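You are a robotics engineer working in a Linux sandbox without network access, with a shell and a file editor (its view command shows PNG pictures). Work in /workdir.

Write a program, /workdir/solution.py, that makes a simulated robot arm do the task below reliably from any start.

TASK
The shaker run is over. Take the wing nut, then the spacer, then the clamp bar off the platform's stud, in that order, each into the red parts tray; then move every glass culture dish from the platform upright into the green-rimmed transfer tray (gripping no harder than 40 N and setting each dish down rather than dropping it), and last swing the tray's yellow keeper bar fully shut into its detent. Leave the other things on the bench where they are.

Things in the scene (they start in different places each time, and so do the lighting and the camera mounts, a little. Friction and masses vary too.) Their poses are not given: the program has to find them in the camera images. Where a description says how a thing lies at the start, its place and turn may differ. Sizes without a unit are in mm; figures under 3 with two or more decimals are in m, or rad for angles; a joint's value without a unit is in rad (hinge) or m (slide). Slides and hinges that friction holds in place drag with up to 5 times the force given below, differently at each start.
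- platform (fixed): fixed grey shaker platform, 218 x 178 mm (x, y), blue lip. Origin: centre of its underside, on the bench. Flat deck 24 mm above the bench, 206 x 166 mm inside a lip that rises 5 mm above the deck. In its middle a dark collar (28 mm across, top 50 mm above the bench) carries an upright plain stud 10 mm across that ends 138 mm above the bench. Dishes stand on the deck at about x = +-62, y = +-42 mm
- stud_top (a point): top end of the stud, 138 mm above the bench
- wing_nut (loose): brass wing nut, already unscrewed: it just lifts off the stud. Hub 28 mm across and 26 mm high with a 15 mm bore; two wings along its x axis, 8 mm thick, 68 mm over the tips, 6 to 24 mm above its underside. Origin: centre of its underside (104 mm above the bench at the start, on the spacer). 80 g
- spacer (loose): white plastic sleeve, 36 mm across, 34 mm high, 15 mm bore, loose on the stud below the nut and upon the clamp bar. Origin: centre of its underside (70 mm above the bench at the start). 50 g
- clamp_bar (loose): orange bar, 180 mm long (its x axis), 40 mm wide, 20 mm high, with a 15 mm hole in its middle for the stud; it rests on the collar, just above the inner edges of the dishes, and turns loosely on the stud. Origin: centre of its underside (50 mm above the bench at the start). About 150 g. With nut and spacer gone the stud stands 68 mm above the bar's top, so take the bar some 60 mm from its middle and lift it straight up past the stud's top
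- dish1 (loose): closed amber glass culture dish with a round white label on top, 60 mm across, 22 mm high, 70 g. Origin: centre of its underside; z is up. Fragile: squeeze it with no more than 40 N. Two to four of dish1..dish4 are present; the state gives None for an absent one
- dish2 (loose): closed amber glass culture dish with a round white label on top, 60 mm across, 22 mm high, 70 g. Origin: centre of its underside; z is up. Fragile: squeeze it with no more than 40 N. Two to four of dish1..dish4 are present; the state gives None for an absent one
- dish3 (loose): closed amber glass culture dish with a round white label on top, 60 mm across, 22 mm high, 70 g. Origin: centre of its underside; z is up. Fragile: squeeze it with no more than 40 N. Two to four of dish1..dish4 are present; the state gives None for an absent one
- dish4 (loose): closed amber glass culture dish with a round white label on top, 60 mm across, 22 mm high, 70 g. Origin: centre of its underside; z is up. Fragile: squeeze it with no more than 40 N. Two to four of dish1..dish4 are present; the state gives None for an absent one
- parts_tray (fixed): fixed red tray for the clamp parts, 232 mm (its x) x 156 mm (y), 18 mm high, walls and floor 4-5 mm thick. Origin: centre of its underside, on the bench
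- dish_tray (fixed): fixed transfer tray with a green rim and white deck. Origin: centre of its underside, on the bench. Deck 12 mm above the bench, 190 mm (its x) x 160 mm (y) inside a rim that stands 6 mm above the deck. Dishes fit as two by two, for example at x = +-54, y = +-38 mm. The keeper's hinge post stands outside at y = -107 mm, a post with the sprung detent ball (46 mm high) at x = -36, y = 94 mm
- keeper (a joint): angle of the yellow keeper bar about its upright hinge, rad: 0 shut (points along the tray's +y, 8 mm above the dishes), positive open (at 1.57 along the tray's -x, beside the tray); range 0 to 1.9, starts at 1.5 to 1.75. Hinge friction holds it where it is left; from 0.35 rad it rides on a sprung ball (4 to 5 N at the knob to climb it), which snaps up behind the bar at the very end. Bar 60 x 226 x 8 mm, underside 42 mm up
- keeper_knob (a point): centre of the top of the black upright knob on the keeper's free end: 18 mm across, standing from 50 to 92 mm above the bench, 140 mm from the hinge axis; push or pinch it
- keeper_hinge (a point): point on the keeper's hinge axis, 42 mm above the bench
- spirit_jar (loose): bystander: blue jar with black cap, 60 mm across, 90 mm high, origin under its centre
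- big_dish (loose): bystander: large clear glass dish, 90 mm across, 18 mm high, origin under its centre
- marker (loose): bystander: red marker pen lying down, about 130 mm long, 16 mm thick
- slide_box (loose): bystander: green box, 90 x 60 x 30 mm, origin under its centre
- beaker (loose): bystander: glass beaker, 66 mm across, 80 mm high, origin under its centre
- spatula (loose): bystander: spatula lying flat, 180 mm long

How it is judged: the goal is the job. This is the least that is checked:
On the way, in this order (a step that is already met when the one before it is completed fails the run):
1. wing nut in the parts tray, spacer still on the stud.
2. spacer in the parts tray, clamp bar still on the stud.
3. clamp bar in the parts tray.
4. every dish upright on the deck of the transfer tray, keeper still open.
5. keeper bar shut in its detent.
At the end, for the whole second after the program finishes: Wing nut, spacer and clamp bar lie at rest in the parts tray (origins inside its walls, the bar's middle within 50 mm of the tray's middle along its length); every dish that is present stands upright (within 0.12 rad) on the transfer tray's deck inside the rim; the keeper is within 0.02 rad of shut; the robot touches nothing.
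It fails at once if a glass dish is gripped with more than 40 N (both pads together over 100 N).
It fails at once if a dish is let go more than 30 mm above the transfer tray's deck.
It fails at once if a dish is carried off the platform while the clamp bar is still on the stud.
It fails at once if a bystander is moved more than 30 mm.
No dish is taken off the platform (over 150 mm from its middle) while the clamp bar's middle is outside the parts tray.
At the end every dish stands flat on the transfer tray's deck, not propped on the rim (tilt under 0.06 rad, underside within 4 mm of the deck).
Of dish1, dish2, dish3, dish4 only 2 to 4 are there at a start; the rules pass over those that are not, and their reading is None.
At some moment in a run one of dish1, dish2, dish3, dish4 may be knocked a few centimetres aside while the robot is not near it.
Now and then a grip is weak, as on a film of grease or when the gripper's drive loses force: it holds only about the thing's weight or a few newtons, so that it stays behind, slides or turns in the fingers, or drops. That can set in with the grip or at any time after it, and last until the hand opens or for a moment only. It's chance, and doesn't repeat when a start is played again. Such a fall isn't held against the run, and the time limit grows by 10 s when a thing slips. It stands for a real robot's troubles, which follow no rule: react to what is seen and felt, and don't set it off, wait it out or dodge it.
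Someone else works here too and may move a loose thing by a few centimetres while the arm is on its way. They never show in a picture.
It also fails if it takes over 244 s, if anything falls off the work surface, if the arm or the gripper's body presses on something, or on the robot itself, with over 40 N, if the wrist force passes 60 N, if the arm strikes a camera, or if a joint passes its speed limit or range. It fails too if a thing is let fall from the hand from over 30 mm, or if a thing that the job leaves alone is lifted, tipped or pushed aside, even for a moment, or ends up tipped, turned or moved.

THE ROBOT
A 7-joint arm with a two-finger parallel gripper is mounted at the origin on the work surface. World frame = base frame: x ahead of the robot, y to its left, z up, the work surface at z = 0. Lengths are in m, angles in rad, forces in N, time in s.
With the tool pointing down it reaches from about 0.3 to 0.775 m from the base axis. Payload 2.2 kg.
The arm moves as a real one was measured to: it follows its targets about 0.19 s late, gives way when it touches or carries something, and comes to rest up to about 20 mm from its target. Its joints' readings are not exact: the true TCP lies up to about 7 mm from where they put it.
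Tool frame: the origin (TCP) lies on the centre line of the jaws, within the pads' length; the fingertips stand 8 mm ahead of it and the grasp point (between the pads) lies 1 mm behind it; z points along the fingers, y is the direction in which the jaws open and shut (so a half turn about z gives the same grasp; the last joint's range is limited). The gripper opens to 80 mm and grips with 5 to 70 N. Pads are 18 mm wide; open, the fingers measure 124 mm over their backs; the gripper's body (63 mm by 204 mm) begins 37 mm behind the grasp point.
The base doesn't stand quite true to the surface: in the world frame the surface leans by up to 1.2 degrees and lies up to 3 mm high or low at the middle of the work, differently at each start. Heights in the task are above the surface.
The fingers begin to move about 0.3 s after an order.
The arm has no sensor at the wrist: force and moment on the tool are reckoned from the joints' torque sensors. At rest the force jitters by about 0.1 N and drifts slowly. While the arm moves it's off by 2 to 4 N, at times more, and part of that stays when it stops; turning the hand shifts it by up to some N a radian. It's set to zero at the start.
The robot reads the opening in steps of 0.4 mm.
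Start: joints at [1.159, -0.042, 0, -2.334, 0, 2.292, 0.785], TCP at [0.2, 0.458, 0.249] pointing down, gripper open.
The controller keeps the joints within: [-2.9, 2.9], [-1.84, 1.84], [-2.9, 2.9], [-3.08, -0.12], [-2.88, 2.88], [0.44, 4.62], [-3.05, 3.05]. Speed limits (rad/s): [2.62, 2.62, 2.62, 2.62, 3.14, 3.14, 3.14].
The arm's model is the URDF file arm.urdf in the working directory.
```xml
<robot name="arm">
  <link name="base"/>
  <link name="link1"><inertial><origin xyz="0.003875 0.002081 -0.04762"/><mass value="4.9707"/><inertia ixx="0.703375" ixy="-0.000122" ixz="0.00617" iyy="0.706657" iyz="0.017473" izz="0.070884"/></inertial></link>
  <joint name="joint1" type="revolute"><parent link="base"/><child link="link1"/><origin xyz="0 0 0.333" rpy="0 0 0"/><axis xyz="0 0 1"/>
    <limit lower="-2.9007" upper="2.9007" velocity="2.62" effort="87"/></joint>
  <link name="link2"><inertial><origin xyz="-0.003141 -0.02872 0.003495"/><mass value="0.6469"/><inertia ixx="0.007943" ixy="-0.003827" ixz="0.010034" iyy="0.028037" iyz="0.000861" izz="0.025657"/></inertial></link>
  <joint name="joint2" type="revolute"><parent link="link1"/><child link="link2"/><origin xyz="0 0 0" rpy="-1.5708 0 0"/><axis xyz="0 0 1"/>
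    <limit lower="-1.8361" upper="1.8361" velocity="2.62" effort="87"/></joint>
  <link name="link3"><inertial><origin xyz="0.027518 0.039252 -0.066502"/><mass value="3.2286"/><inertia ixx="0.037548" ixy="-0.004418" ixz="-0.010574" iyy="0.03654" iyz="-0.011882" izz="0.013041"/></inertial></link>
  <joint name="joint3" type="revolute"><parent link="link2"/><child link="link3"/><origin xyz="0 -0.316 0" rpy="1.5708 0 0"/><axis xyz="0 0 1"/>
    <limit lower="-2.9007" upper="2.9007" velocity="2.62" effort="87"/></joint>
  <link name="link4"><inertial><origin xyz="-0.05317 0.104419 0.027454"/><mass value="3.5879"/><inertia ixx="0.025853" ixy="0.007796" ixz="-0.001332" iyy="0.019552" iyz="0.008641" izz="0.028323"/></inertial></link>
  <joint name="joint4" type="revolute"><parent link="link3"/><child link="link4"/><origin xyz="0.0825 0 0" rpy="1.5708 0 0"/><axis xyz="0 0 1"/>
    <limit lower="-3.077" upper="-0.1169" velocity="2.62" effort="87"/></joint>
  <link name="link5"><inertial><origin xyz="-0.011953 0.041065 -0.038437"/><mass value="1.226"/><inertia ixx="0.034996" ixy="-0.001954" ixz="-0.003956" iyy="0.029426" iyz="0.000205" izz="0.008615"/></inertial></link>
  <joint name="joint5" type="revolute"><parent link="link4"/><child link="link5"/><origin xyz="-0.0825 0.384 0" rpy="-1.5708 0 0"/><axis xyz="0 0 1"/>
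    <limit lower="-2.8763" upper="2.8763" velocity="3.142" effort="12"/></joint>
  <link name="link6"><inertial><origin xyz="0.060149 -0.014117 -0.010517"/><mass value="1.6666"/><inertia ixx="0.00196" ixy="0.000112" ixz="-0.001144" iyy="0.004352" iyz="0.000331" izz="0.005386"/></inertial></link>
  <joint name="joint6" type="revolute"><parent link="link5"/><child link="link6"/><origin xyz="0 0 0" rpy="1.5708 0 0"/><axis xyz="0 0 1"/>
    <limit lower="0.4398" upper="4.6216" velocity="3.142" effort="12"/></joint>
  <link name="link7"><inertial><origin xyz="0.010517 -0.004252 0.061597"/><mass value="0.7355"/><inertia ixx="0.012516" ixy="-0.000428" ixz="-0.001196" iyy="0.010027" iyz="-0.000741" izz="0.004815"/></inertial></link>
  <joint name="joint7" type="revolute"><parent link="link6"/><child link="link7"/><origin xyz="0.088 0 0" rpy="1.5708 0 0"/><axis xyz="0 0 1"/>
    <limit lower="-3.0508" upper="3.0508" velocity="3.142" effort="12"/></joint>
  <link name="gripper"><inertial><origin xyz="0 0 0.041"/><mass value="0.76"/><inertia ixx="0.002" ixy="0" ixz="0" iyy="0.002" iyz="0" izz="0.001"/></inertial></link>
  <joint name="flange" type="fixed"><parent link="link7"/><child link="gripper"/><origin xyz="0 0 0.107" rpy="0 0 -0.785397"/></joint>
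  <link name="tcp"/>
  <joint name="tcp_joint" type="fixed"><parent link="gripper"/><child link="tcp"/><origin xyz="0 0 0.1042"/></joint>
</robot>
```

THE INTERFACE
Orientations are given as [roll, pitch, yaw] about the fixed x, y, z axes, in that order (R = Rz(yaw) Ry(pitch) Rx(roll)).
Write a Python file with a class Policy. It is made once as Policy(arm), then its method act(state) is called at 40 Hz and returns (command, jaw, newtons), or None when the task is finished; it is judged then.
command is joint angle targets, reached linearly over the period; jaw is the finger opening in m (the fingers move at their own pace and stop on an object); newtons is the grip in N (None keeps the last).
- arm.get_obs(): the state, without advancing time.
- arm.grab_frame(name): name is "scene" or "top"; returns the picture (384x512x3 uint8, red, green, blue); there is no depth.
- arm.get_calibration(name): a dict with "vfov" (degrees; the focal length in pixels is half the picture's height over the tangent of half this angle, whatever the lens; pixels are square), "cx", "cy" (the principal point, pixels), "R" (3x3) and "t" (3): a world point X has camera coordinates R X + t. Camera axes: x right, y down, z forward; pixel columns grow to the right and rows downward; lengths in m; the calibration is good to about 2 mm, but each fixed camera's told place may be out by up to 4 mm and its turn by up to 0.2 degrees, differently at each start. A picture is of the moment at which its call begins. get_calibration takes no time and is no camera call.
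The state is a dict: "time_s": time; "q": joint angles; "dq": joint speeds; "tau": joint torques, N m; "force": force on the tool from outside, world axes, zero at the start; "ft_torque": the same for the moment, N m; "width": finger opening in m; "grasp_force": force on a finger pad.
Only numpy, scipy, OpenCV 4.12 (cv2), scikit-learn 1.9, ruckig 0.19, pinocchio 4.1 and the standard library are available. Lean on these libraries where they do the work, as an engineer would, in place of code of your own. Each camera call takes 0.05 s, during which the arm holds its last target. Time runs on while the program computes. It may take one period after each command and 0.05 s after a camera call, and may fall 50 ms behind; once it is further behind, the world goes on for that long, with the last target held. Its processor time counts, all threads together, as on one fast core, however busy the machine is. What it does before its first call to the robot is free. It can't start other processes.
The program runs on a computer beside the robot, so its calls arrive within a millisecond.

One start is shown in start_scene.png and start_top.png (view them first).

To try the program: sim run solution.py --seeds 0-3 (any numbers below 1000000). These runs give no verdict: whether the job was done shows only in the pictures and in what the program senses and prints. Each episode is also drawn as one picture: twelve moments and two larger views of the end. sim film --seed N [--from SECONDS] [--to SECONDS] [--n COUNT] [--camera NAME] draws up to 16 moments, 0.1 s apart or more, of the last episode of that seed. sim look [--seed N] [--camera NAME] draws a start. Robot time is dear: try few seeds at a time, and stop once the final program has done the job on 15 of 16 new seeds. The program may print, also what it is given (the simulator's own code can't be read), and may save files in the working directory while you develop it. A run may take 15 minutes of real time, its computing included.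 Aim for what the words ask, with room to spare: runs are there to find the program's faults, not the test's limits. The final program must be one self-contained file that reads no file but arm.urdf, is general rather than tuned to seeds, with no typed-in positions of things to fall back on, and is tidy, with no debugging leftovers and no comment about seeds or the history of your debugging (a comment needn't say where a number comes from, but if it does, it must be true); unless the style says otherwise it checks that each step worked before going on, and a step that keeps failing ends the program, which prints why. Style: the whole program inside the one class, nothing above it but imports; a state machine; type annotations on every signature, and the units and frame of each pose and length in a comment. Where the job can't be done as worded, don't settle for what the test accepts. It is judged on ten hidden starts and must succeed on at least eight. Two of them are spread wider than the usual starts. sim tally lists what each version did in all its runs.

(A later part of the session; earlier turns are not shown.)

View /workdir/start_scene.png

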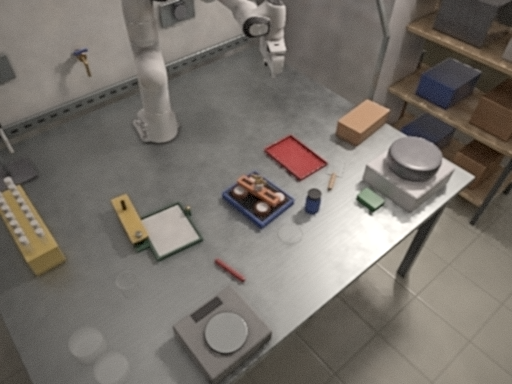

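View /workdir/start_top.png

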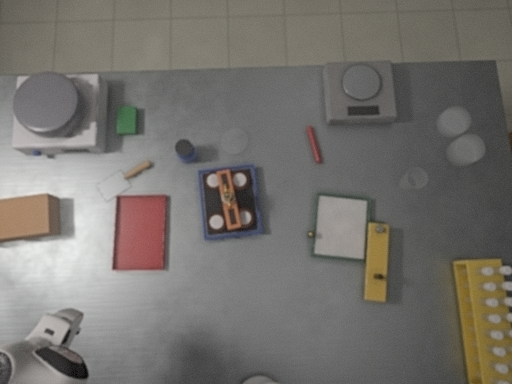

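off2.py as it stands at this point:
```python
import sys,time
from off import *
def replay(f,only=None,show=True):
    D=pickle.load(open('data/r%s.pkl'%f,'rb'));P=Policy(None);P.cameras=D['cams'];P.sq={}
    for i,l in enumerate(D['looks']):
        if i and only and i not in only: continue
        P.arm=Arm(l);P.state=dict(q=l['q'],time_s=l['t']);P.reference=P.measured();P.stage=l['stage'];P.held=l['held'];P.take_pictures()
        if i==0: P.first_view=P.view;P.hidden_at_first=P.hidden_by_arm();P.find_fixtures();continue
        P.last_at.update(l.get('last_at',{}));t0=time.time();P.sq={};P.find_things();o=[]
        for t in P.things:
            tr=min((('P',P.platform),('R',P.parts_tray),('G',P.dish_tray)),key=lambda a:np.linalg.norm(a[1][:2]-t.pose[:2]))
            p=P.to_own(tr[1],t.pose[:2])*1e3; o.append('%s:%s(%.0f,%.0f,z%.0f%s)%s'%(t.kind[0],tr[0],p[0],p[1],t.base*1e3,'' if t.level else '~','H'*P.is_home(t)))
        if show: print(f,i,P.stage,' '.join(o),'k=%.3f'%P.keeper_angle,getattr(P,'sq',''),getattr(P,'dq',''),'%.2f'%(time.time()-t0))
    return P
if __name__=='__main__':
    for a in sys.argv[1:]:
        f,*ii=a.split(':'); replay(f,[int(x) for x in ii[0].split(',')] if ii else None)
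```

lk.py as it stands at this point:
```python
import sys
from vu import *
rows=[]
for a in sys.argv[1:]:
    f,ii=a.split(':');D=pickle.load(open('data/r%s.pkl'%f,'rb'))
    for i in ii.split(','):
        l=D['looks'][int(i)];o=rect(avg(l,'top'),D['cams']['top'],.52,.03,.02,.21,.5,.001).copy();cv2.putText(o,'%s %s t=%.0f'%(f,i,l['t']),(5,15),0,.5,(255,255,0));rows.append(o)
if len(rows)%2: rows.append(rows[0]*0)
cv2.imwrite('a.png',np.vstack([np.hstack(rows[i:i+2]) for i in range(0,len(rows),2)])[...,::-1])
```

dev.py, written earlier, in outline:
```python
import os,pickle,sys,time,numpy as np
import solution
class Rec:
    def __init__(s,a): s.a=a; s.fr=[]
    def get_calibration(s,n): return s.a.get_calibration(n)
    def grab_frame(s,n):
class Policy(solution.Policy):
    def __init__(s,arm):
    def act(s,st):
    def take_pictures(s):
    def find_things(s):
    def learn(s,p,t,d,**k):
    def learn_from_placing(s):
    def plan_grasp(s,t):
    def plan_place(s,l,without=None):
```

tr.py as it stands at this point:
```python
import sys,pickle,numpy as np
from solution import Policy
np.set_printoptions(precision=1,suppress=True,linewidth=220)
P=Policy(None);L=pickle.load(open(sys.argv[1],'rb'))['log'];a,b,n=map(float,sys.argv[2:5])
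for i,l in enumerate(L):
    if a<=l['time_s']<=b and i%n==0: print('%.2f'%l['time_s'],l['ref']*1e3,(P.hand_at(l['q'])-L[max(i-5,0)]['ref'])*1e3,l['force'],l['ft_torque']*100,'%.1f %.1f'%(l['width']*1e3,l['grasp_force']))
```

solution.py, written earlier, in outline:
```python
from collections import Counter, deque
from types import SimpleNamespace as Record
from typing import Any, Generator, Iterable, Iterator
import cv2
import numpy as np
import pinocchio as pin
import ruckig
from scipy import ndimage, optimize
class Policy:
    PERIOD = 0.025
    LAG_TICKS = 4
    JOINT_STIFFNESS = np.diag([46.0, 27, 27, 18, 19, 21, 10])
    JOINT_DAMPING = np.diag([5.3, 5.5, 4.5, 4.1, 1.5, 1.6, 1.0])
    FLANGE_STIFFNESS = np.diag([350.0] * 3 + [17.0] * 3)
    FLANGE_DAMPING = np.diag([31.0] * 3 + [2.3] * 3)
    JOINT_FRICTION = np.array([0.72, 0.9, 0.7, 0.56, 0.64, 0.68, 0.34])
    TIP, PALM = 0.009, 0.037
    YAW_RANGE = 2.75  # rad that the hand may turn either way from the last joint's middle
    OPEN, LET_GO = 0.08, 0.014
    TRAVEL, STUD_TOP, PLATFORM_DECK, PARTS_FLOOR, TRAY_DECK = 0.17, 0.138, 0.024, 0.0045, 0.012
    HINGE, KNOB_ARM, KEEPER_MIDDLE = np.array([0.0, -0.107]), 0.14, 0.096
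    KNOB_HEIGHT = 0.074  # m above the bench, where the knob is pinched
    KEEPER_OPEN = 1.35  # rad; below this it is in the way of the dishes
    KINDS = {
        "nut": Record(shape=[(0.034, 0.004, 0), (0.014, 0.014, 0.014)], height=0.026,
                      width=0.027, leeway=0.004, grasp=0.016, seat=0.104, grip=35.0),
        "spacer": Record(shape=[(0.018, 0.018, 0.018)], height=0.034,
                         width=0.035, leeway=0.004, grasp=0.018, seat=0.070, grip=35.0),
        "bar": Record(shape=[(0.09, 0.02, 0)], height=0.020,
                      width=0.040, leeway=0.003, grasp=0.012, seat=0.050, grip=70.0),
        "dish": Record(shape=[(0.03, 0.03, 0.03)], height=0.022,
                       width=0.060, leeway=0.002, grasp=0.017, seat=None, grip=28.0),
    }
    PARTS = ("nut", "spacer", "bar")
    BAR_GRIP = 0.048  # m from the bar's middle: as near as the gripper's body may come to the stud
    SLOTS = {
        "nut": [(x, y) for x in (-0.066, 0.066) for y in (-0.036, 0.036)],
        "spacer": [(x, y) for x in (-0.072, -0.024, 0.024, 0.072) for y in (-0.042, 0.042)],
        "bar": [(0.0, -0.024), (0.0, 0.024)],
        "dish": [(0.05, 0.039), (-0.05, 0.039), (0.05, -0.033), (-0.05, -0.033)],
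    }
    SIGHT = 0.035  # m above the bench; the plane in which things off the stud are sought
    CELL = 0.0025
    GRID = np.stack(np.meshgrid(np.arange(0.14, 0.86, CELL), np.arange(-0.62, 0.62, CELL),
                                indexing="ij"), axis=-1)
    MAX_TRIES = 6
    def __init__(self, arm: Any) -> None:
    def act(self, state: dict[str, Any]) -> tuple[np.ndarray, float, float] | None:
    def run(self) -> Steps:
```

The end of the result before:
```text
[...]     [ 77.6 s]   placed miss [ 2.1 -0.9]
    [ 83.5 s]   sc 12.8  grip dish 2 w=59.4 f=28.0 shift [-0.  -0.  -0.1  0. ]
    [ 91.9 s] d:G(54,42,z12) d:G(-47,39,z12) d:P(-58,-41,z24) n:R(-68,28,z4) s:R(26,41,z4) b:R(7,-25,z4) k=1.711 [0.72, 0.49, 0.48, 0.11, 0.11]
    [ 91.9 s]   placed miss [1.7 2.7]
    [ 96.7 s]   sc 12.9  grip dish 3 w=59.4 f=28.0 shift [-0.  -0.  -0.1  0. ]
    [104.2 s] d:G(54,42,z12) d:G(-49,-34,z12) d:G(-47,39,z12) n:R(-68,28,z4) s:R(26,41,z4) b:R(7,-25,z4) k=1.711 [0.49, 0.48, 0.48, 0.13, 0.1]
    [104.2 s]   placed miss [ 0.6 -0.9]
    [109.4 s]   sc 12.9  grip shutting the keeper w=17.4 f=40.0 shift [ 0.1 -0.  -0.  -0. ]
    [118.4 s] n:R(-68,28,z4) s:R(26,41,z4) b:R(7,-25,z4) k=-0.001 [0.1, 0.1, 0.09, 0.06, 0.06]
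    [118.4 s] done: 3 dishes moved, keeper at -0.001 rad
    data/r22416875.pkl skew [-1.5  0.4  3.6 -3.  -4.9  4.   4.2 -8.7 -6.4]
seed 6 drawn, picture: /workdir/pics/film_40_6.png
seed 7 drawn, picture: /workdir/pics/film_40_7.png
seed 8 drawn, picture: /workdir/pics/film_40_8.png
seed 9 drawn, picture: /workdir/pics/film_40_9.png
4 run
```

```bash
cd /workdir; cat > st.py <<'E'
from off2 import *
import glob
from multiprocessing import Pool
def one(f):
    D=pickle.load(open(f,'rb'));P=Policy(None);P.cameras=D['cams'];Ls=D['looks'];out=[]
    def see(l): P.arm=Arm(l);P.state=dict(q=l['q']);P.reference=P.measured();P.take_pictures()
    see(Ls[0]);P.first_view=P.view;P.find_fixtures();t0=P.dish_tray.copy()
    j=[i for i,l in enumerate(Ls) if l['job'].startswith('shut')]
    if not j: return ''
    see(Ls[j[0]-1]);P.find_keeper();s=f[6:-4]
    al=P.within(P.dish_tray,(.1,.085,0))
    for c,r,b in (('light',.0225,(.006,.006)),('white',.0225,(.006,.006)),('white',.0215,(.01,.007))):
        m=(P.view[c],[(r,)*3],.035,b);s+=' '+str(np.sort([P.fit(*m,p)[1] for p in P.search(*m,1,6,al)])[::-1].round(2))
    see(Ls[j[0]]);P.find_keeper();a=[P.keeper_angle]
    k=P.keeper_pose(0,P.KEEPER_MIDDLE)
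    for im,b in ((P.view['yellow'],(.005,.005)),(P.view['light']-P.view['white'],(.008,.008))):
        p,q=P.fit(im,[(.113,.03,0)],.048,b,k);a.append(P.wrap(p[2]-t0[2]-np.pi/2,np.pi))
    o=P.to_own(t0,p[:2])
    t1,_=P.fit(P.first_view['light'],[(.092,.077,0)],.013,(.004,.004),t0)
    return s+' keeper '+str(np.array(a))+' mid %s'%(o*1e3).round(1)+' %.3f'%(t1[2]-t0[2])
if __name__=='__main__':
    for s in Pool(4).map(one,sorted(glob.glob('data/r*.pkl'))):
        if s: print(s)
E
OMP_NUM_THREADS=1 python st.py; python lk.py 22417693:7,8 22421017:9,10
cat > sag.py <<'E'
# development only: weakens the grip on the bar, to exercise the recovery
import sys; sys.path.insert(0,'/workdir')
import dev,numpy as np
class Policy(dev.Policy):
    on=False;over=False
    def act(s,st):
        r=super().act(st)
        if r is None: return r
        bar=s.held and s.held.kind=='bar'
        if bar and not s.over and not s.on and s.measured()[2]>.16: s.on=True; s.say('TEST weak')
        if s.on and not bar: s.on=False; s.over=True
        return (r[0],r[1],5.) if s.on else r
    def plan_place(s,l,without=None):
        if l.kind=='dish': s.state=dict(s.state); raise KeyError('test over')
        return super().plan_place(l,without)
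E
sim run sag.py --seeds 10-11 | grep -v '^     ' | cut -c1-200
```

View /workdir/a.png

```text
22326065 [0.48 0.48 0.46 0.04 0.03 0.02] [0.52 0.51 0.5  0.08 0.04 0.04] [0.64 0.62 0.61 0.2  0.07 0.05] keeper [-0.007 -0.007 -0.013] mid [  4.6 -13.1] 0.000
22326811 [ 0.43  0.39  0.39  0.37  0.13 -0.02] [ 0.48  0.42  0.42  0.4   0.14 -0.02] [ 0.58  0.53  0.53  0.52  0.21 -0.06] keeper [-0.004 -0.006  0.071] mid [  0.3 -10.2] -0.000
22398380 [0.46 0.46 0.05 0.03 0.02 0.02] [0.51 0.5  0.04 0.03 0.03 0.03] [0.61 0.59 0.06 0.05 0.04 0.03] keeper [-0.006 -0.006  0.001] mid [ -6.2 -10. ] -0.001
22399901 [ 0.38  0.35  0.09  0.03  0.01 -0.01] [ 0.41  0.37  0.09  0.02  0.01 -0.02] [0.53 0.48 0.1  0.07 0.03 0.03] keeper [-0.004 -0.003  0.066] mid [ -1.2 -12.4] -0.002
22401567 [0.37 0.36 0.35 0.05 0.01 0.  ] [0.41 0.4  0.38 0.06 0.03 0.01] [0.5  0.49 0.48 0.17 0.05 0.01] keeper [-0.01  -0.01   0.007] mid [-5.8 -9.5] 0.000
22416875 [ 0.49  0.48  0.48  0.06  0.01 -0.03] [ 0.56  0.55  0.53  0.07 -0.02 -0.05] [ 0.66  0.66  0.63  0.13  0.07 -0.02] keeper [-0.001 -0.001  0.069] mid [ -0.4 -14.3] -0.000
22417693 [0.29 0.27 0.26 0.03 0.01 0.  ] [ 0.31  0.28  0.28  0.01  0.   -0.01] [0.4  0.37 0.37 0.08 0.03 0.01] keeper [-0.007 -0.009 -0.042] mid [  2.6 -11.3] 0.002
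22418690 [0.46 0.42 0.42 0.4  0.08 0.04] [0.5  0.46 0.45 0.44 0.07 0.07] [0.6  0.55 0.55 0.54 0.23 0.1 ] keeper [-0.003 -0.005 -0.006] mid [ -6.5 -10.2] -0.000
22421017 [0.39 0.36 0.35 0.34 0.07 0.05] [0.43 0.4  0.39 0.38 0.08 0.05] [0.54 0.49 0.48 0.47 0.08 0.04] keeper [ 0.01   0.01  -0.028] mid [ 4.5 -9. ] 0.001
seed 10: ran (69.94 s, 2.19 s of it while the program computed)
  peaks (forces smoothed over 0.04 s; joint_speed as a share of its limit): {'wrist_N': 10.59, 'joint_speed': 0.57}; upsets: ['dish2 knocked at 18.9 s']
  printed:
    [ 12.4 s] d:P(-59,33,z24) d:P(61,-45,z24) b:P(0,0,z50) n:P(0,0,z104) s:P(0,0,z70) k=1.691 [0.53, 0.29, 0.08, 0.03, 0.01]
    [ 17.2 s]   sc 21.0  grip nut w=26.4 f=35.0 shift [-0.  -0.  -0.1 -0. ]
    [ 24.6 s] d:P(61,-45,z24) b:P(0,0,z50) s:P(0,0,z70) n:R(-64,27,z4) k=1.692 [0.61, 0.12, 0.09, 0.08, 0.03]
    [ 28.5 s]   sc 21.0  grip measuring the stud w=9.4 f=40.0 shift [ 4.3 -2.6  0.  -7.4]
    [ 31.9 s]   sc 21.0  grip measuring the stud w=9.4 f=40.0 shift [0.8 1.8 0.1 3.9]
    [ 38.6 s]   sc -1.8  grip spacer w=34.4 f=7.0 shift [0. 0. 0. 0.]
    [ 38.6 s] spacer: the grip is weak, gripping again
    [ 40.5 s]   sc -1.8  grip spacer w=34.4 f=24.3 shift [-0.  0. -0.  0.]
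    [ 48.3 s] d:P(61,-45,z24) b:P(0,0,z50) n:R(-64,27,z4) s:R(24,42,z4) k=1.692 [0.61, 0.14, 0.07, 0.07, 0.07]
    [ 48.3 s]   placed miss [-0.7  0.7]
    [ 53.7 s]   sc 6.9  grip bar w=39.5 f=70.0 shift [ 0.   0.1 -0.   0.1]
    [ 54.9 s] TEST weak
    [ 62.6 s] d:P(61,-45,z24) d:P(-34,27,z24) n:R(-64,28,z4) s:R(24,42,z4) b:R(6,-20,z4) k=1.691 [0.61, 0.61, 0.09, 0.07, 0.06]
    [ 68.6 s]   sc 13.0  grip dish 1 w=59.4 f=28.0 shift [-0.   0.  -0.1  0. ]
    Traceback (most recent call last):
    KeyError: 'test over'
    
    data/r22434191.pkl skew [  2.9   1.2   0.2  -0.5  -1.2   1.3   6.8 -13.9   6.2]
seed 11: ran (71.81 s, 2.53 s of it while the program computed)
  peaks (forces smoothed over 0.04 s; joint_speed as a share of its limit): {'wrist_N': 14.48, 'joint_speed': 0.56}; upsets: ['dish3 knocked at 20.9 s']
  printed:
    [ 12.9 s] d:P(60,-40,z24) d:P(-69,-39,z24) d:P(63,40,z24) d:P(-63,45,z24) b:P(0,0,z50) n:P(0,0,z104) s:P(0,0,z70) k=1.575 [0.51, 0.33, 0.32, 0.28, 0.06]
    [ 18.4 s]   sc 20.7  grip nut w=26.1 f=35.0 shift [-0.  -0.  -0.1 -0. ]
    [ 26.0 s] d:P(59,-40,z24) d:P(64,39,z24) d:P(-69,-39,z24) b:P(0,0,z50) s:P(0,0,z70) n:R(-64,27,z4) k=1.575 [0.32, 0.3, 0.29, 0.15, 0.06]
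    [ 30.3 s]   sc 20.7  grip measuring the stud w=9.1 f=40.0 shift [11.   1.  -0.  -9.3]
    [ 33.8 s]   sc 20.7  grip measuring the stud w=9.1 f=40.0 shift [-0.1  1.1  0.1  4.2]
    [ 41.3 s]   sc -1.5  grip spacer w=35.5 f=35.0 shift [ 0.3  0.2  0.2 -0. ]
    [ 49.7 s] d:P(-63,44,z24) d:P(59,-40,z24) d:P(63,39,z24) d:P(-69,-39,z24) b:P(0,0,z50) n:R(-64,27,z4) s:R(24,46,z4) k=1.574 [0.31, 0.29, 0.28, 0.26, 0.07]
    [ 49.7 s]   placed miss [-0.3  3.9]
    [ 55.4 s]   sc 6.6  grip bar w=39.5 f=70.0 shift [ 0.   0.  -0.1  0. ]
    [ 56.7 s] TEST weak
    [ 64.6 s] d:P(64,38,z24) d:P(60,-41,z24) d:P(-67,30,z24) d:P(-69,-39,z24) n:R(-63,27,z4) s:R(25,46,z4) b:R(5,-20,z4) k=1.574 [0.57, 0.53, 0.51, 0.45, 0.07]
    [ 70.4 s]   sc 12.7  grip dish 1 w=59.4 f=28.0 shift [ 0.  -0.  -0.1  0.1]
    Traceback (most recent call last):
    KeyError: 'test over'
    
    data/r22434165.pkl skew [ 8.5 -1.1  8.1 -1.1 -5.3  6.8 -0.1  5.  -6.7]
seed 10 drawn, picture: /workdir/pics/film_42_10.png
seed 11 drawn, picture: /workdir/pics/film_42_11.png
2 run
```

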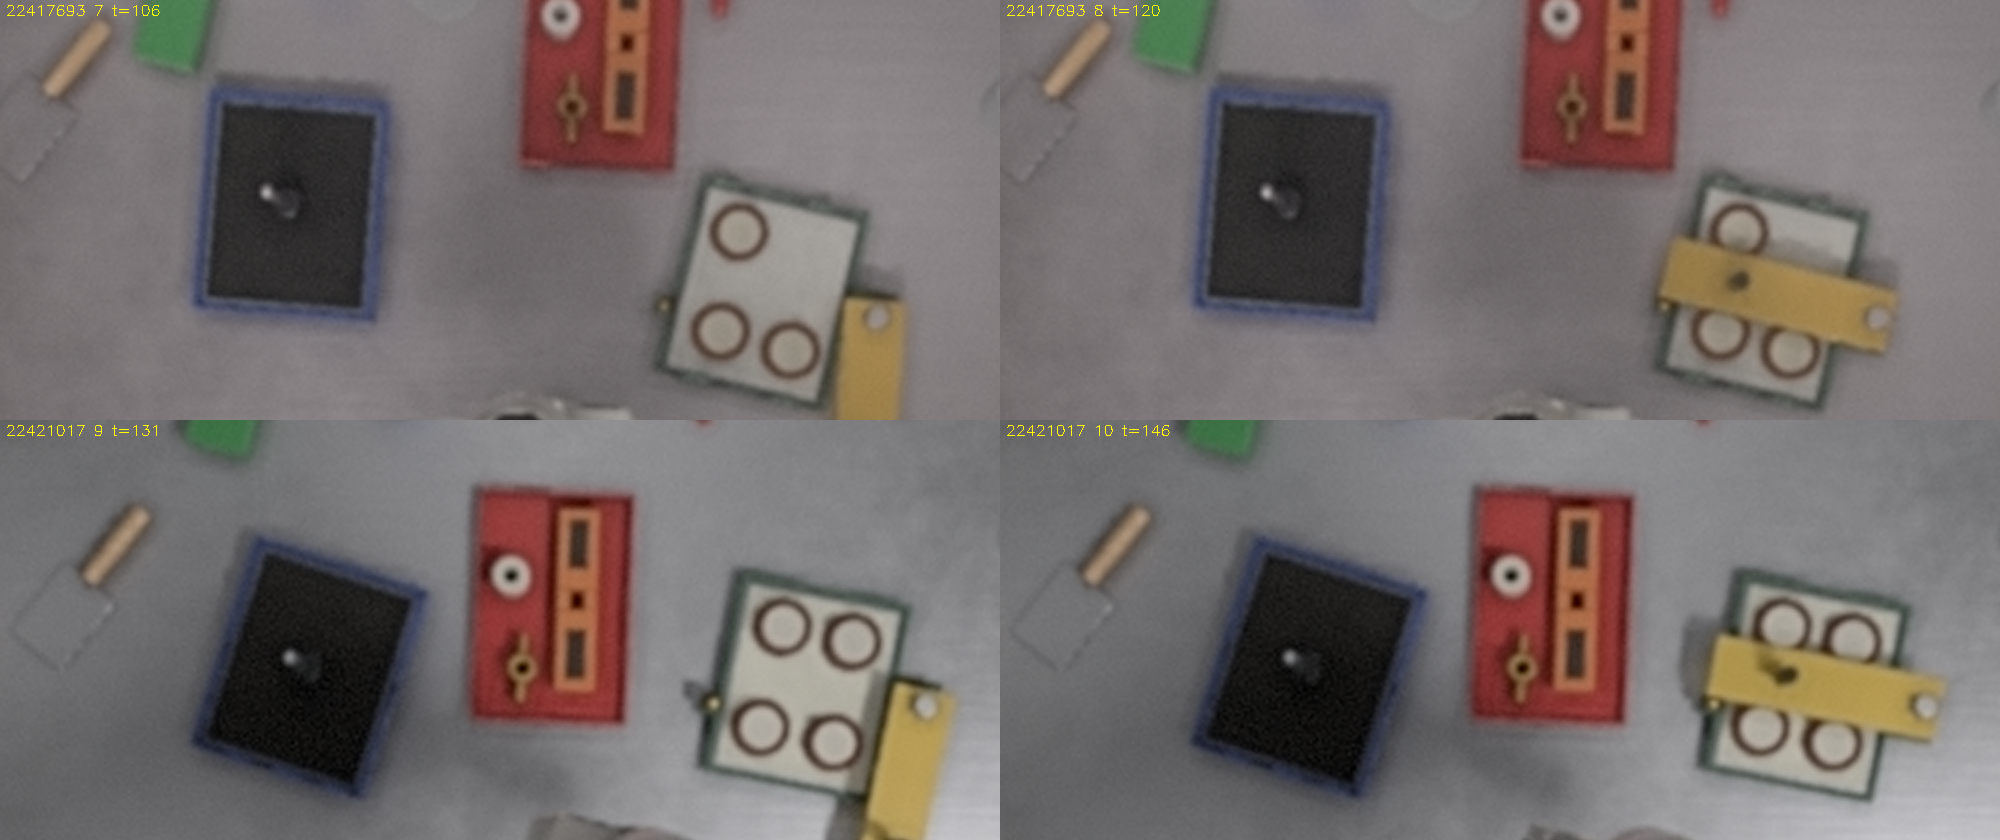

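```bash
cd /workdir; sim film --seed 11 --from 56.5 --to 62 --n 12 --camera scene; python tr.py data/r22434165.pkl 56.6 62 8; sim tally
```

```text
picture: /workdir/pics/part_0_11.png
56.73 [ 500.4  344.1  161.6 -233.9] [-0.5 -0.8  0.8  0.7] [-1.6  1.   1.3] [ -3.4 -20.5   6.5] 39.8 5.0
56.93 [ 500.4  344.1  161.6 -233.9] [-0.5 -0.8  0.3  0.7] [-1.8  0.9  0.5] [ -1.2 -19.4   4.5] 39.8 5.0
57.13 [ 502.7  339.6  161.7 -232.3] [-0.5 -0.9  0.3  0.6] [-1.9  0.9  0.6] [  0.5 -21.2   3.9] 39.8 5.0
57.33 [ 521.8  301.9  162.  -219.4] [ 1.4 -2.5 -0.3  1.5] [-2.3  3.7  0.4] [18.8 -9.8  9.5] 39.8 5.0
57.53 [ 552.2  241.9  162.6 -198.7] [ 5.3 -8.4 -1.1  1.9] [-2.4  1.3 -0.3] [ -5.1 -22.9  10.6] 39.8 5.0
57.73 [ 582.9  181.3  163.2 -177.9] [ 4.5 -9.7  0.4  3.1] [-2.1  3.7 -1.8] [-13.   -9.9  22.9] 39.8 5.0
57.93 [ 613.6  120.8  163.7 -157.1] [ 2.7 -5.2  2.5  4.9] [-3.2  1.6 -0.8] [ -0.2 -13.9   9.4] 39.8 5.0
58.13 [ 644.3   60.2  164.3 -136.2] [ 3.8 -6.2  1.   4.3] [-2.4  2.9 -1. ] [ -6.  -15.2  17.7] 39.8 5.0
58.33 [ 672.6    4.3  164.8 -117. ] [ 4.4 -8.3  0.1  3.3] [-1.2  1.8  0.1] [-12.7 -22.2  14.9] 39.8 5.0
58.53 [ 684.1  -18.3  165.  -109.2] [ 2.6 -4.1  1.2  4.2] [ 0.1 -0.4 -1.1] [-24.7 -19.7   9.4] 39.8 5.0
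58.73 [ 684.3  -18.8  165.  -109. ] [0.  1.  0.8 3.8] [-0.9  0.2  0.3] [  2.9 -19.    1.1] 39.8 5.0
58.93 [ 684.3  -18.8  165.  -109. ] [-0.4  1.   0.3  3.8] [-1.5 -0.3 -0.1] [  0.1 -16.6  -1.1] 39.8 5.0
59.13 [ 684.4  -18.9  155.1 -109. ] [-0.5  1.  -0.   3.7] [-0.9 -0.4  1.5] [  1.3 -15.2  -0.8] 39.8 5.0
59.33 [ 684.6  -19.1  125.7 -109. ] [-0.5  0.5 -3.7  2.7] [-2.5  0.4  0.1] [ -1.  -19.4   4. ] 39.8 5.0
59.53 [ 684.8  -19.4   95.7 -109. ] [-0.6  0.4 -5.1  2.1] [-1.5  0.7  0.2] [-1.2 -7.8  5.6] 39.8 5.0
59.73 [ 685.   -19.6   65.7 -109. ] [-0.3  0.6 -2.1  1.9] [-1.9  1.4  2.2] [ -2.1 -16.7  10.2] 39.8 5.0
59.93 [ 685.1  -19.8   47.8 -109. ] [ 0.4  0.2 -0.1  1. ] [-0.9  0.8  0.2] [ -1.9 -12.1   5.3] 39.8 5.0
60.13 [ 685.1  -19.8   45.5 -109. ] [-0.   0.1  0.4  0.8] [-1.4  1.6  1.7] [-2.6 -9.   9.9] 39.8 5.0
60.33 [ 685.1  -19.8   38.5 -109. ] [-0.2  0.1 -0.3  0.7] [-2.2  2.1  1.4] [ -2.8 -13.8  13.9] 39.8 5.0
60.53 [ 685.1  -19.8   31.5 -109. ] [-0.   0.  -0.7  0.6] [-1.6  1.2  1.8] [ -1.7 -15.2   7.9] 39.8 5.0
60.73 [ 685.1  -19.8   24.5 -109. ] [ 0.1  0.  -0.6  0.6] [-2.   2.1  1. ] [ -4.2 -13.   12.6] 39.8 5.0
60.93 [ 685.1  -19.8   17.5 -109. ] [ 0.5 -0.   1.9  0.3] [-4.2  2.3  7.3] [ 1.7 47.2 12.3] 40.2 5.0
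61.13 [ 685.1  -19.8   13.5 -109. ] [ 0.7 -0.   8.7  0.3] [-4.4  2.2  9.8] [ 0.6 53.7 12.9] 40.2 5.0
61.33 [ 685.1  -19.8   13.5 -109. ] [ 0.9 -0.1 10.   0.2] [-4.6  2.  11.1] [-4.8 60.3 11.5] 39.5 70.0
61.53 [ 685.1  -19.8   13.5 -109. ] [ 0.5 -0.1  9.1  0.1] [-1.6  1.8  1.8] [-1.7 -6.7 11. ] 43.4 0.0
61.73 [ 685.1  -19.8   13.5 -109. ] [-2.4  0.   2.3 -0.1] [-6.5  3.1  9. ] [-16.1  90.1   0.2] 53.2 3.2
61.93 [ 682.9  -19.8   23.  -109.4] [ 1.  -0.1 -0.  -0.1] [-2.1  1.8  1.9] [ -0.9 -19.9  11.1] 53.6 0.0
version 1, probe.py: 2 runs, on seeds 0-1; peak wrist force 0 N, highest fall 0 mm, largest shift of a thing to be left alone 0 mm
version 2, probe.py: 22 runs, on seeds 2-23; peak wrist force 0 N, highest fall 0 mm, largest shift of a thing to be left alone 0 mm
version 3, dyn.py: 1 runs, on seeds 1; peak wrist force 3 N, highest fall 0 mm, largest shift of a thing to be left alone 0 mm
version 4, dev.py: 1 runs, on seeds 1; peak wrist force 13 N, highest fall 0 mm, largest shift of a thing to be left alone 0 mm
version 5, dev.py: 2 runs, on seeds 1-2; peak wrist force 36 N, highest fall 0 mm, largest shift of a thing to be left alone 0 mm
version 6, drop.py: 4 runs, on seeds 3-6; peak wrist force 16 N, highest fall 123 mm, largest shift of a thing to be left alone 9 mm
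version 7, drop.py: 4 runs, on seeds 3-6; peak wrist force 26 N, highest fall 120 mm, largest shift of a thing to be left alone 0 mm
version 8, dev.py: 4 runs, on seeds 6-9; peak wrist force 24 N, highest fall 11 mm, largest shift of a thing to be left alone 0 mm
version 9, sag.py: 2 runs, on seeds 10-11; peak wrist force 14 N, highest fall 0 mm, largest shift of a thing to be left alone 0 mm
The program as it stands hasn't run.
```

View /workdir/pics/part_0_11.png

```bash
cd /workdir; python tr.py data/r22434191.pkl 58.5 60.6 4; echo; python tr.py data/r22421017.pkl 84.6 86.4 2; python - <<'E'
import pickle,numpy as np
from solution import Policy
P=Policy(None)
for f in '22417693 22418690 22421017 22416875'.split():
    L=pickle.load(open('data/r%s.pkl'%f,'rb'))['log']
    for a,b in zip(L,L[1:]):
        if a['held'] and not b['held']:
            h=P.hand_at(b['q']);P.skew=b['skew'];print(f,a['held'],'%.1f'%b['time_s'],'z %.1f'%(P.to_bench(h)[2]*1e3),end=' | ')
    print()
E
```

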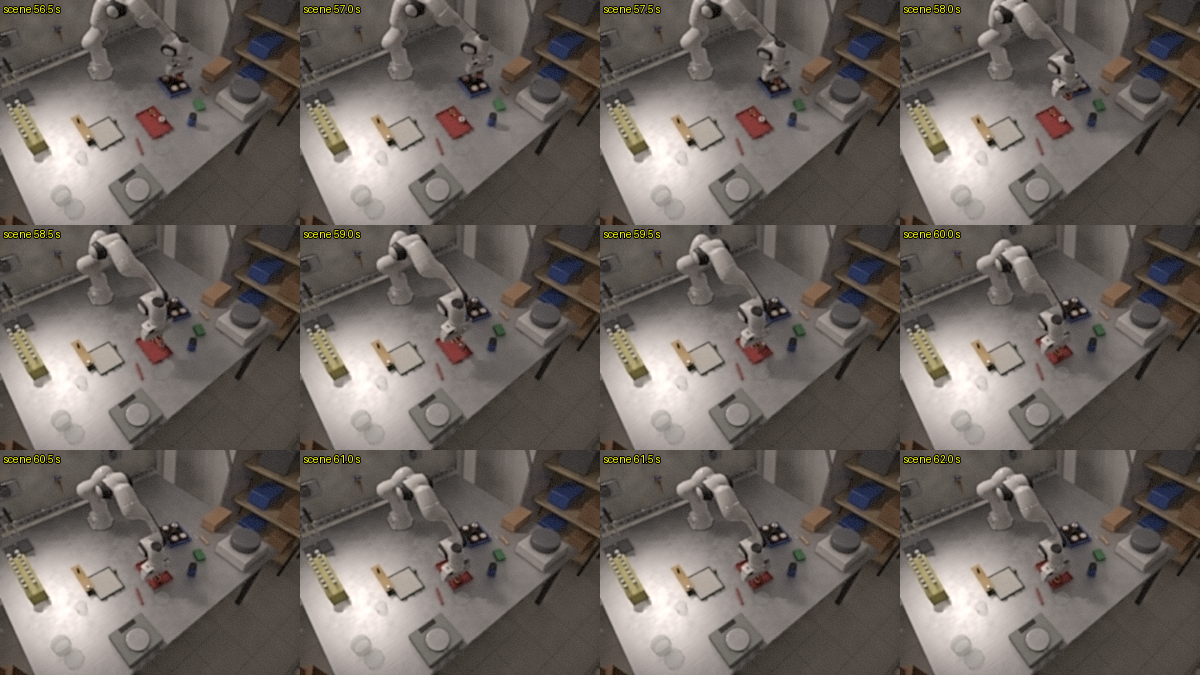

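```text
58.58 [661.3   3.1  34.3  96.5] [-0.3 -0.3 -0.2  0.1] [1.5 1.4 0.3] [-23.6  19.2   3.2] 39.8 5.0
58.67 [661.3   3.1  30.8  96.5] [-0.1 -0.3 -0.5 -0. ] [ 0.4  1.5 -0.1] [-20.4   7.1 -12.7] 39.8 5.0
58.77 [661.3   3.1  27.3  96.5] [-0.1 -0.3 -0.7 -0. ] [ 1.5  1.8 -0.1] [-24.3  15.4  -0.3] 39.8 5.0
58.88 [661.3   3.1  23.8  96.5] [-0.1 -0.3 -0.9 -0. ] [ 1.   0.7 -0. ] [-14.   12.8   4. ] 39.8 5.0
58.98 [661.3   3.1  20.3  96.5] [-0.  -0.3 -0.8 -0.1] [0.5 2.  4.2] [-18.2  41.8   4.3] 39.8 5.0
59.08 [661.3   3.1  17.5  96.5] [ 0.5 -0.3  2.2 -0.3] [-0.6  1.1  6.4] [-36.3  67.2   7.1] 39.8 5.0
59.17 [661.3   3.1  17.2  96.5] [ 0.8 -0.3  5.5 -0.3] [0.  0.9 3.5] [-24.1  45.1   6.6] 39.8 5.0
59.27 [661.3   3.1  17.2  96.5] [ 0.8 -0.3  6.1 -0.3] [-0.6  0.8  5.9] [-25.8  57.6   6. ] 39.5 70.0
59.38 [661.3   3.1  17.2  96.5] [ 0.8 -0.3  6.1 -0.3] [-0.6  0.9  6. ] [-26.4  56.6   4.8] 39.5 70.0
59.48 [661.3   3.1  17.2  96.5] [ 0.8 -0.3  6.1 -0.3] [-0.6  0.8  5.9] [-26.   57.4   5.1] 39.5 70.0
59.58 [661.3   3.1  17.2  96.5] [ 0.4 -0.3  5.2 -0.3] [1.4 1.4 1.4] [-32.8  20.3   2.7] 45.6 0.0
59.67 [661.3   3.1  17.2  96.5] [-0.4 -0.3  3.5 -0.3] [2.1 1.2 1.2] [-30.2  31.7  17.8] 52.5 0.0
59.77 [661.3   3.1  17.2  96.5] [-0.9 -0.3  2.5 -0.3] [1.5 0.  0.9] [-12.6  25.6  23.7] 53.2 0.0
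59.88 [660.3   2.9  20.9  96.2] [-1.1 -0.3  2.2 -0.3] [1.6 0.1 0.6] [-8.3 22.5 24.5] 53.6 0.0
59.98 [660.4   2.8  29.7  96.2] [ 0.9  0.   0.1 -0. ] [ 0.7 -0.1 -0.7] [-5.  27.8 18.7] 53.6 0.0
60.08 [660.7   2.7  47.1  96.2] [2.4 0.1 0.8 0. ] [ 0.1 -0.1 -1.3] [-2.9  5.2  4.1] 53.6 0.0
60.17 [660.9   2.6  67.1  96.2] [2.9 0.2 2.2 0. ] [ 1.4  1.4 -2.5] [14.3 -8.   5.5] 53.6 0.0
60.27 [661.2   2.5  87.1  96.2] [2.2 0.3 3.9 0. ] [ 0.3  2.  -2. ] [  8.8 -19.4 -18.2] 53.6 0.0
60.38 [661.5   2.3 107.1  96.2] [1.4 0.4 5.1 0.1] [ 1.7  0.8 -0.8] [ 4.1  7.2 16.6] 53.6 0.0
60.48 [661.7   2.2 127.1  96.2] [0.7 0.5 5.3 0.1] [ 0.4  3.1 -1.3] [ -9.2 -11.8 -27.2] 53.6 0.0
60.58 [662.    2.1 147.1  96.2] [0.3 0.6 4.6 0.1] [ 0.6  1.4 -1.4] [  6.3 -13.2  -9.3] 53.6 0.0

84.64 [ 440.9  277.6   45.  2844.9] [0. 0. 0. 0.] [9.6 2.8 0.3] [-8.4 -6.9 82.1] 59.4 25.0
84.69 [ 440.9  277.6   45.  2844.9] [-0.  0. -0.  0.] [9.6 2.9 0.2] [-7.9 -5.5 82.1] 59.4 28.0
84.74 [ 440.9  277.6   45.  2844.9] [-0.  0.  0.  0.] [9.6 2.9 0.2] [-7.  -5.7 81.8] 59.4 28.0
84.79 [ 440.9  277.6   45.  2844.9] [-0.  0. -0. -0.] [9.7 2.9 0.2] [-7.  -5.9 82.3] 59.4 28.0
84.84 [ 440.9  277.6   45.  2844.9] [-0.  0. -0.  0.] [9.6 2.9 0.3] [-7.4 -5.3 82.9] 59.4 28.0
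84.89 [ 440.9  277.6   45.  2844.9] [-0.  0. -0.  0.] [9.6 2.9 0.3] [-7.4 -6.2 82.1] 59.4 28.0
84.94 [ 440.9  277.6   45.  2844.9] [-0.  0. -0.  0.] [9.6 2.9 0.3] [-7.5 -6.4 82.7] 59.4 28.0
85.08 [ 440.9  277.6   45.5 2844.9] [-0.  0. -0.  0.] [9.6 2.9 0.3] [-8.  -6.4 83. ] 59.4 28.0
85.12 [ 440.9  277.6   47.6 2844.9] [0. 0. 0. 0.] [9.7 2.9 0.3] [-8.3 -5.3 83.3] 59.4 28.0
85.17 [ 441.   277.6   51.9 2844.9] [ 0.1  0.  -0.  -0. ] [ 9.3  2.8 -1.3] [-7.9 -1.4 82.7] 59.4 28.0
85.22 [ 441.   277.6   58.2 2844.9] [ 0.4  0.3  0.  -0. ] [ 9.6  2.7 -2.3] [-3.  -3.6 81.6] 59.4 28.0
85.28 [ 441.1  277.6   65.3 2844.9] [ 0.9  0.6  0.2 -0. ] [10.6  2.4 -4.1] [ 6.3  4.9 86.7] 59.4 28.0
85.33 [ 441.2  277.6   72.4 2844.9] [ 1.2  0.8  0.4 -0. ] [ 9.4  2.4 -3.3] [ 6.   2.6 78.1] 59.4 28.0
85.38 [ 441.3  277.6   78.4 2844.9] [ 1.4  0.9  0.8 -0. ] [ 8.6  3.2 -2.1] [ 4.4  0.3 76.2] 59.4 28.0
85.42 [ 441.3  277.6   82.4 2844.9] [ 1.4  1.   1.3 -0. ] [ 7.9  3.4 -1.6] [ 5.8  1.5 71.4] 59.4 28.0
85.47 [ 441.3  277.6   84.1 2844.9] [ 1.2  1.   1.6 -0. ] [ 8.7  2.7 -1.6] [10.4  4.4 74.1] 59.7 15.7
85.53 [ 441.3  277.6   84.5 2844.9] [ 0.9  0.8  1.5 -0. ] [ 7.9  2.9 -0.4] [ 7.8  3.  69.4] 59.7 6.2
85.58 [ 441.3  277.6   84.6 2844.8] [ 0.6  0.6  1.2 -0. ] [ 8.4  3.1 -0.5] [ 4.8  1.1 73.6] 59.7 5.5
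85.62 [ 441.4  277.6   89.4 2844.8] [ 0.2  0.4  0.7 -0. ] [ 8.5  2.6 -0.9] [ 3.3 -0.6 72.8] 59.7 5.4
85.67 [ 441.5  277.6   96.5 2844.8] [-0.3  0.   0.1 -0. ] [ 8.6  2.8 -1.2] [ 2.   4.8 78.2] 57.2 0.0
85.72 [ 441.6  277.6  105.7 2844.8] [-2.1 -1.  -2.1  0. ] [ 6.8  1.4 -5.4] [-17.1  31.2  76.6] 47.4 0.0
85.78 [ 441.7  277.6  117.1 2844.8] [-2.8 -1.4 -4.3  0. ] [ 8.1  2.5 -4. ] [-0.9  7.7 75.6] 37.3 0.0
85.83 [ 441.9  277.6  130.2 2844.8] [-1.9 -0.9 -3.9  0.1] [ 8.3  2.4 -4.6] [ 9.2  6.6 71.4] 27.2 0.0
85.88 [ 442.   277.7  142.5 2844.8] [-0.8 -0.1 -1.5  0.1] [ 7.4  2.8 -5.7] [17.9 13.3 69. ] 17.4 0.0
85.92 [ 442.1  277.7  152.  2844.8] [0.4 0.8 2.  0.1] [ 8.4  2.5 -2.4] [12.5  7.1 71. ] 7.6 0.0
85.97 [ 442.2  277.7  158.5 2844.8] [1.3 1.4 5.7 0. ] [ 9.3  4.1 -1.1] [24.1 12.6 83.6] 2.5 0.0
86.03 [ 442.3  277.7  162.1 2844.8] [1.6 1.6 8.6 0. ] [8.5 4.2 1.1] [11.8  1.6 77. ] 1.1 0.0
86.08 [ 442.3  277.7  162.8 2844.8] [ 1.3  1.4  9.9 -0.1] [9.4 4.4 2.4] [ 2.2 -5.1 85.3] 0.4 0.0
86.12 [ 442.3  277.7  163.  2844.8] [ 0.7  1.   9.5 -0.2] [8.6 3.  1.5] [ 6.6  2.6 74.8] 0.4 0.0
86.17 [ 442.3  277.7  164.2 2844.8] [-0.   0.5  7.3 -0.3] [8.3 2.9 2. ] [-4.6  5.  75.9] 0.4 0.0
86.22 [ 442.3  277.7  166.7 2844.8] [-1.  -0.2  4.5 -0.4] [ 7.6  3.4 -0.9] [-2.2  0.  74.1] 0.4 0.0
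86.28 [ 442.3  277.7  169.8 2844.8] [-1.8 -0.7  1.8 -0.5] [ 7.4  2.3 -2.4] [-9.  10.4 72.2] 0.4 0.0
86.33 [ 442.3  277.7  172.5 2844.8] [-1.7 -0.7  0.  -0.3] [ 7.8  2.3 -2.2] [ 2.5  3.5 67. ] 0.4 0.0
86.38 [ 442.4  277.7  173.8 2844.8] [-1.4 -0.5 -1.2 -0.2] [ 8.1  3.2 -2.7] [11.   7.8 73.6] 0.4 0.0
22417693 nut 22.8 z 16.7 | 22417693 spacer 45.4 z 35.6 | 22417693 bar 60.4 z 17.1 | 22417693 dish 75.0 z 29.3 | 22417693 dish 88.6 z 29.6 | 22417693 dish 102.7 z 29.6 | 
22418690 nut 22.6 z 19.5 | 22418690 spacer 46.5 z 35.9 | 22418690 bar 62.9 z 18.6 | 22418690 dish 77.8 z 28.2 | 22418690 dish 91.7 z 29.2 | 22418690 dish 106.0 z 29.3 | 22418690 dish 119.7 z 30.8 | 
22421017 nut 21.5 z 18.4 | 22421017 spacer 45.2 z 35.7 | 22421017 bar 60.6 z 18.0 | 22421017 dish 73.9 z 29.3 | 22421017 dish 85.8 z 98.8 | 22421017 dish 99.2 z 29.1 | 22421017 dish 113.5 z 28.3 | 22421017 dish 127.4 z 35.7 | 
22416875 nut 21.7 z 21.2 | 22416875 spacer 45.7 z 35.8 | 22416875 bar 59.9 z 16.9 | 22416875 dish 74.2 z 29.8 | 22416875 dish 88.2 z 29.5 | 22416875 dish 100.8 z 29.7 |
```

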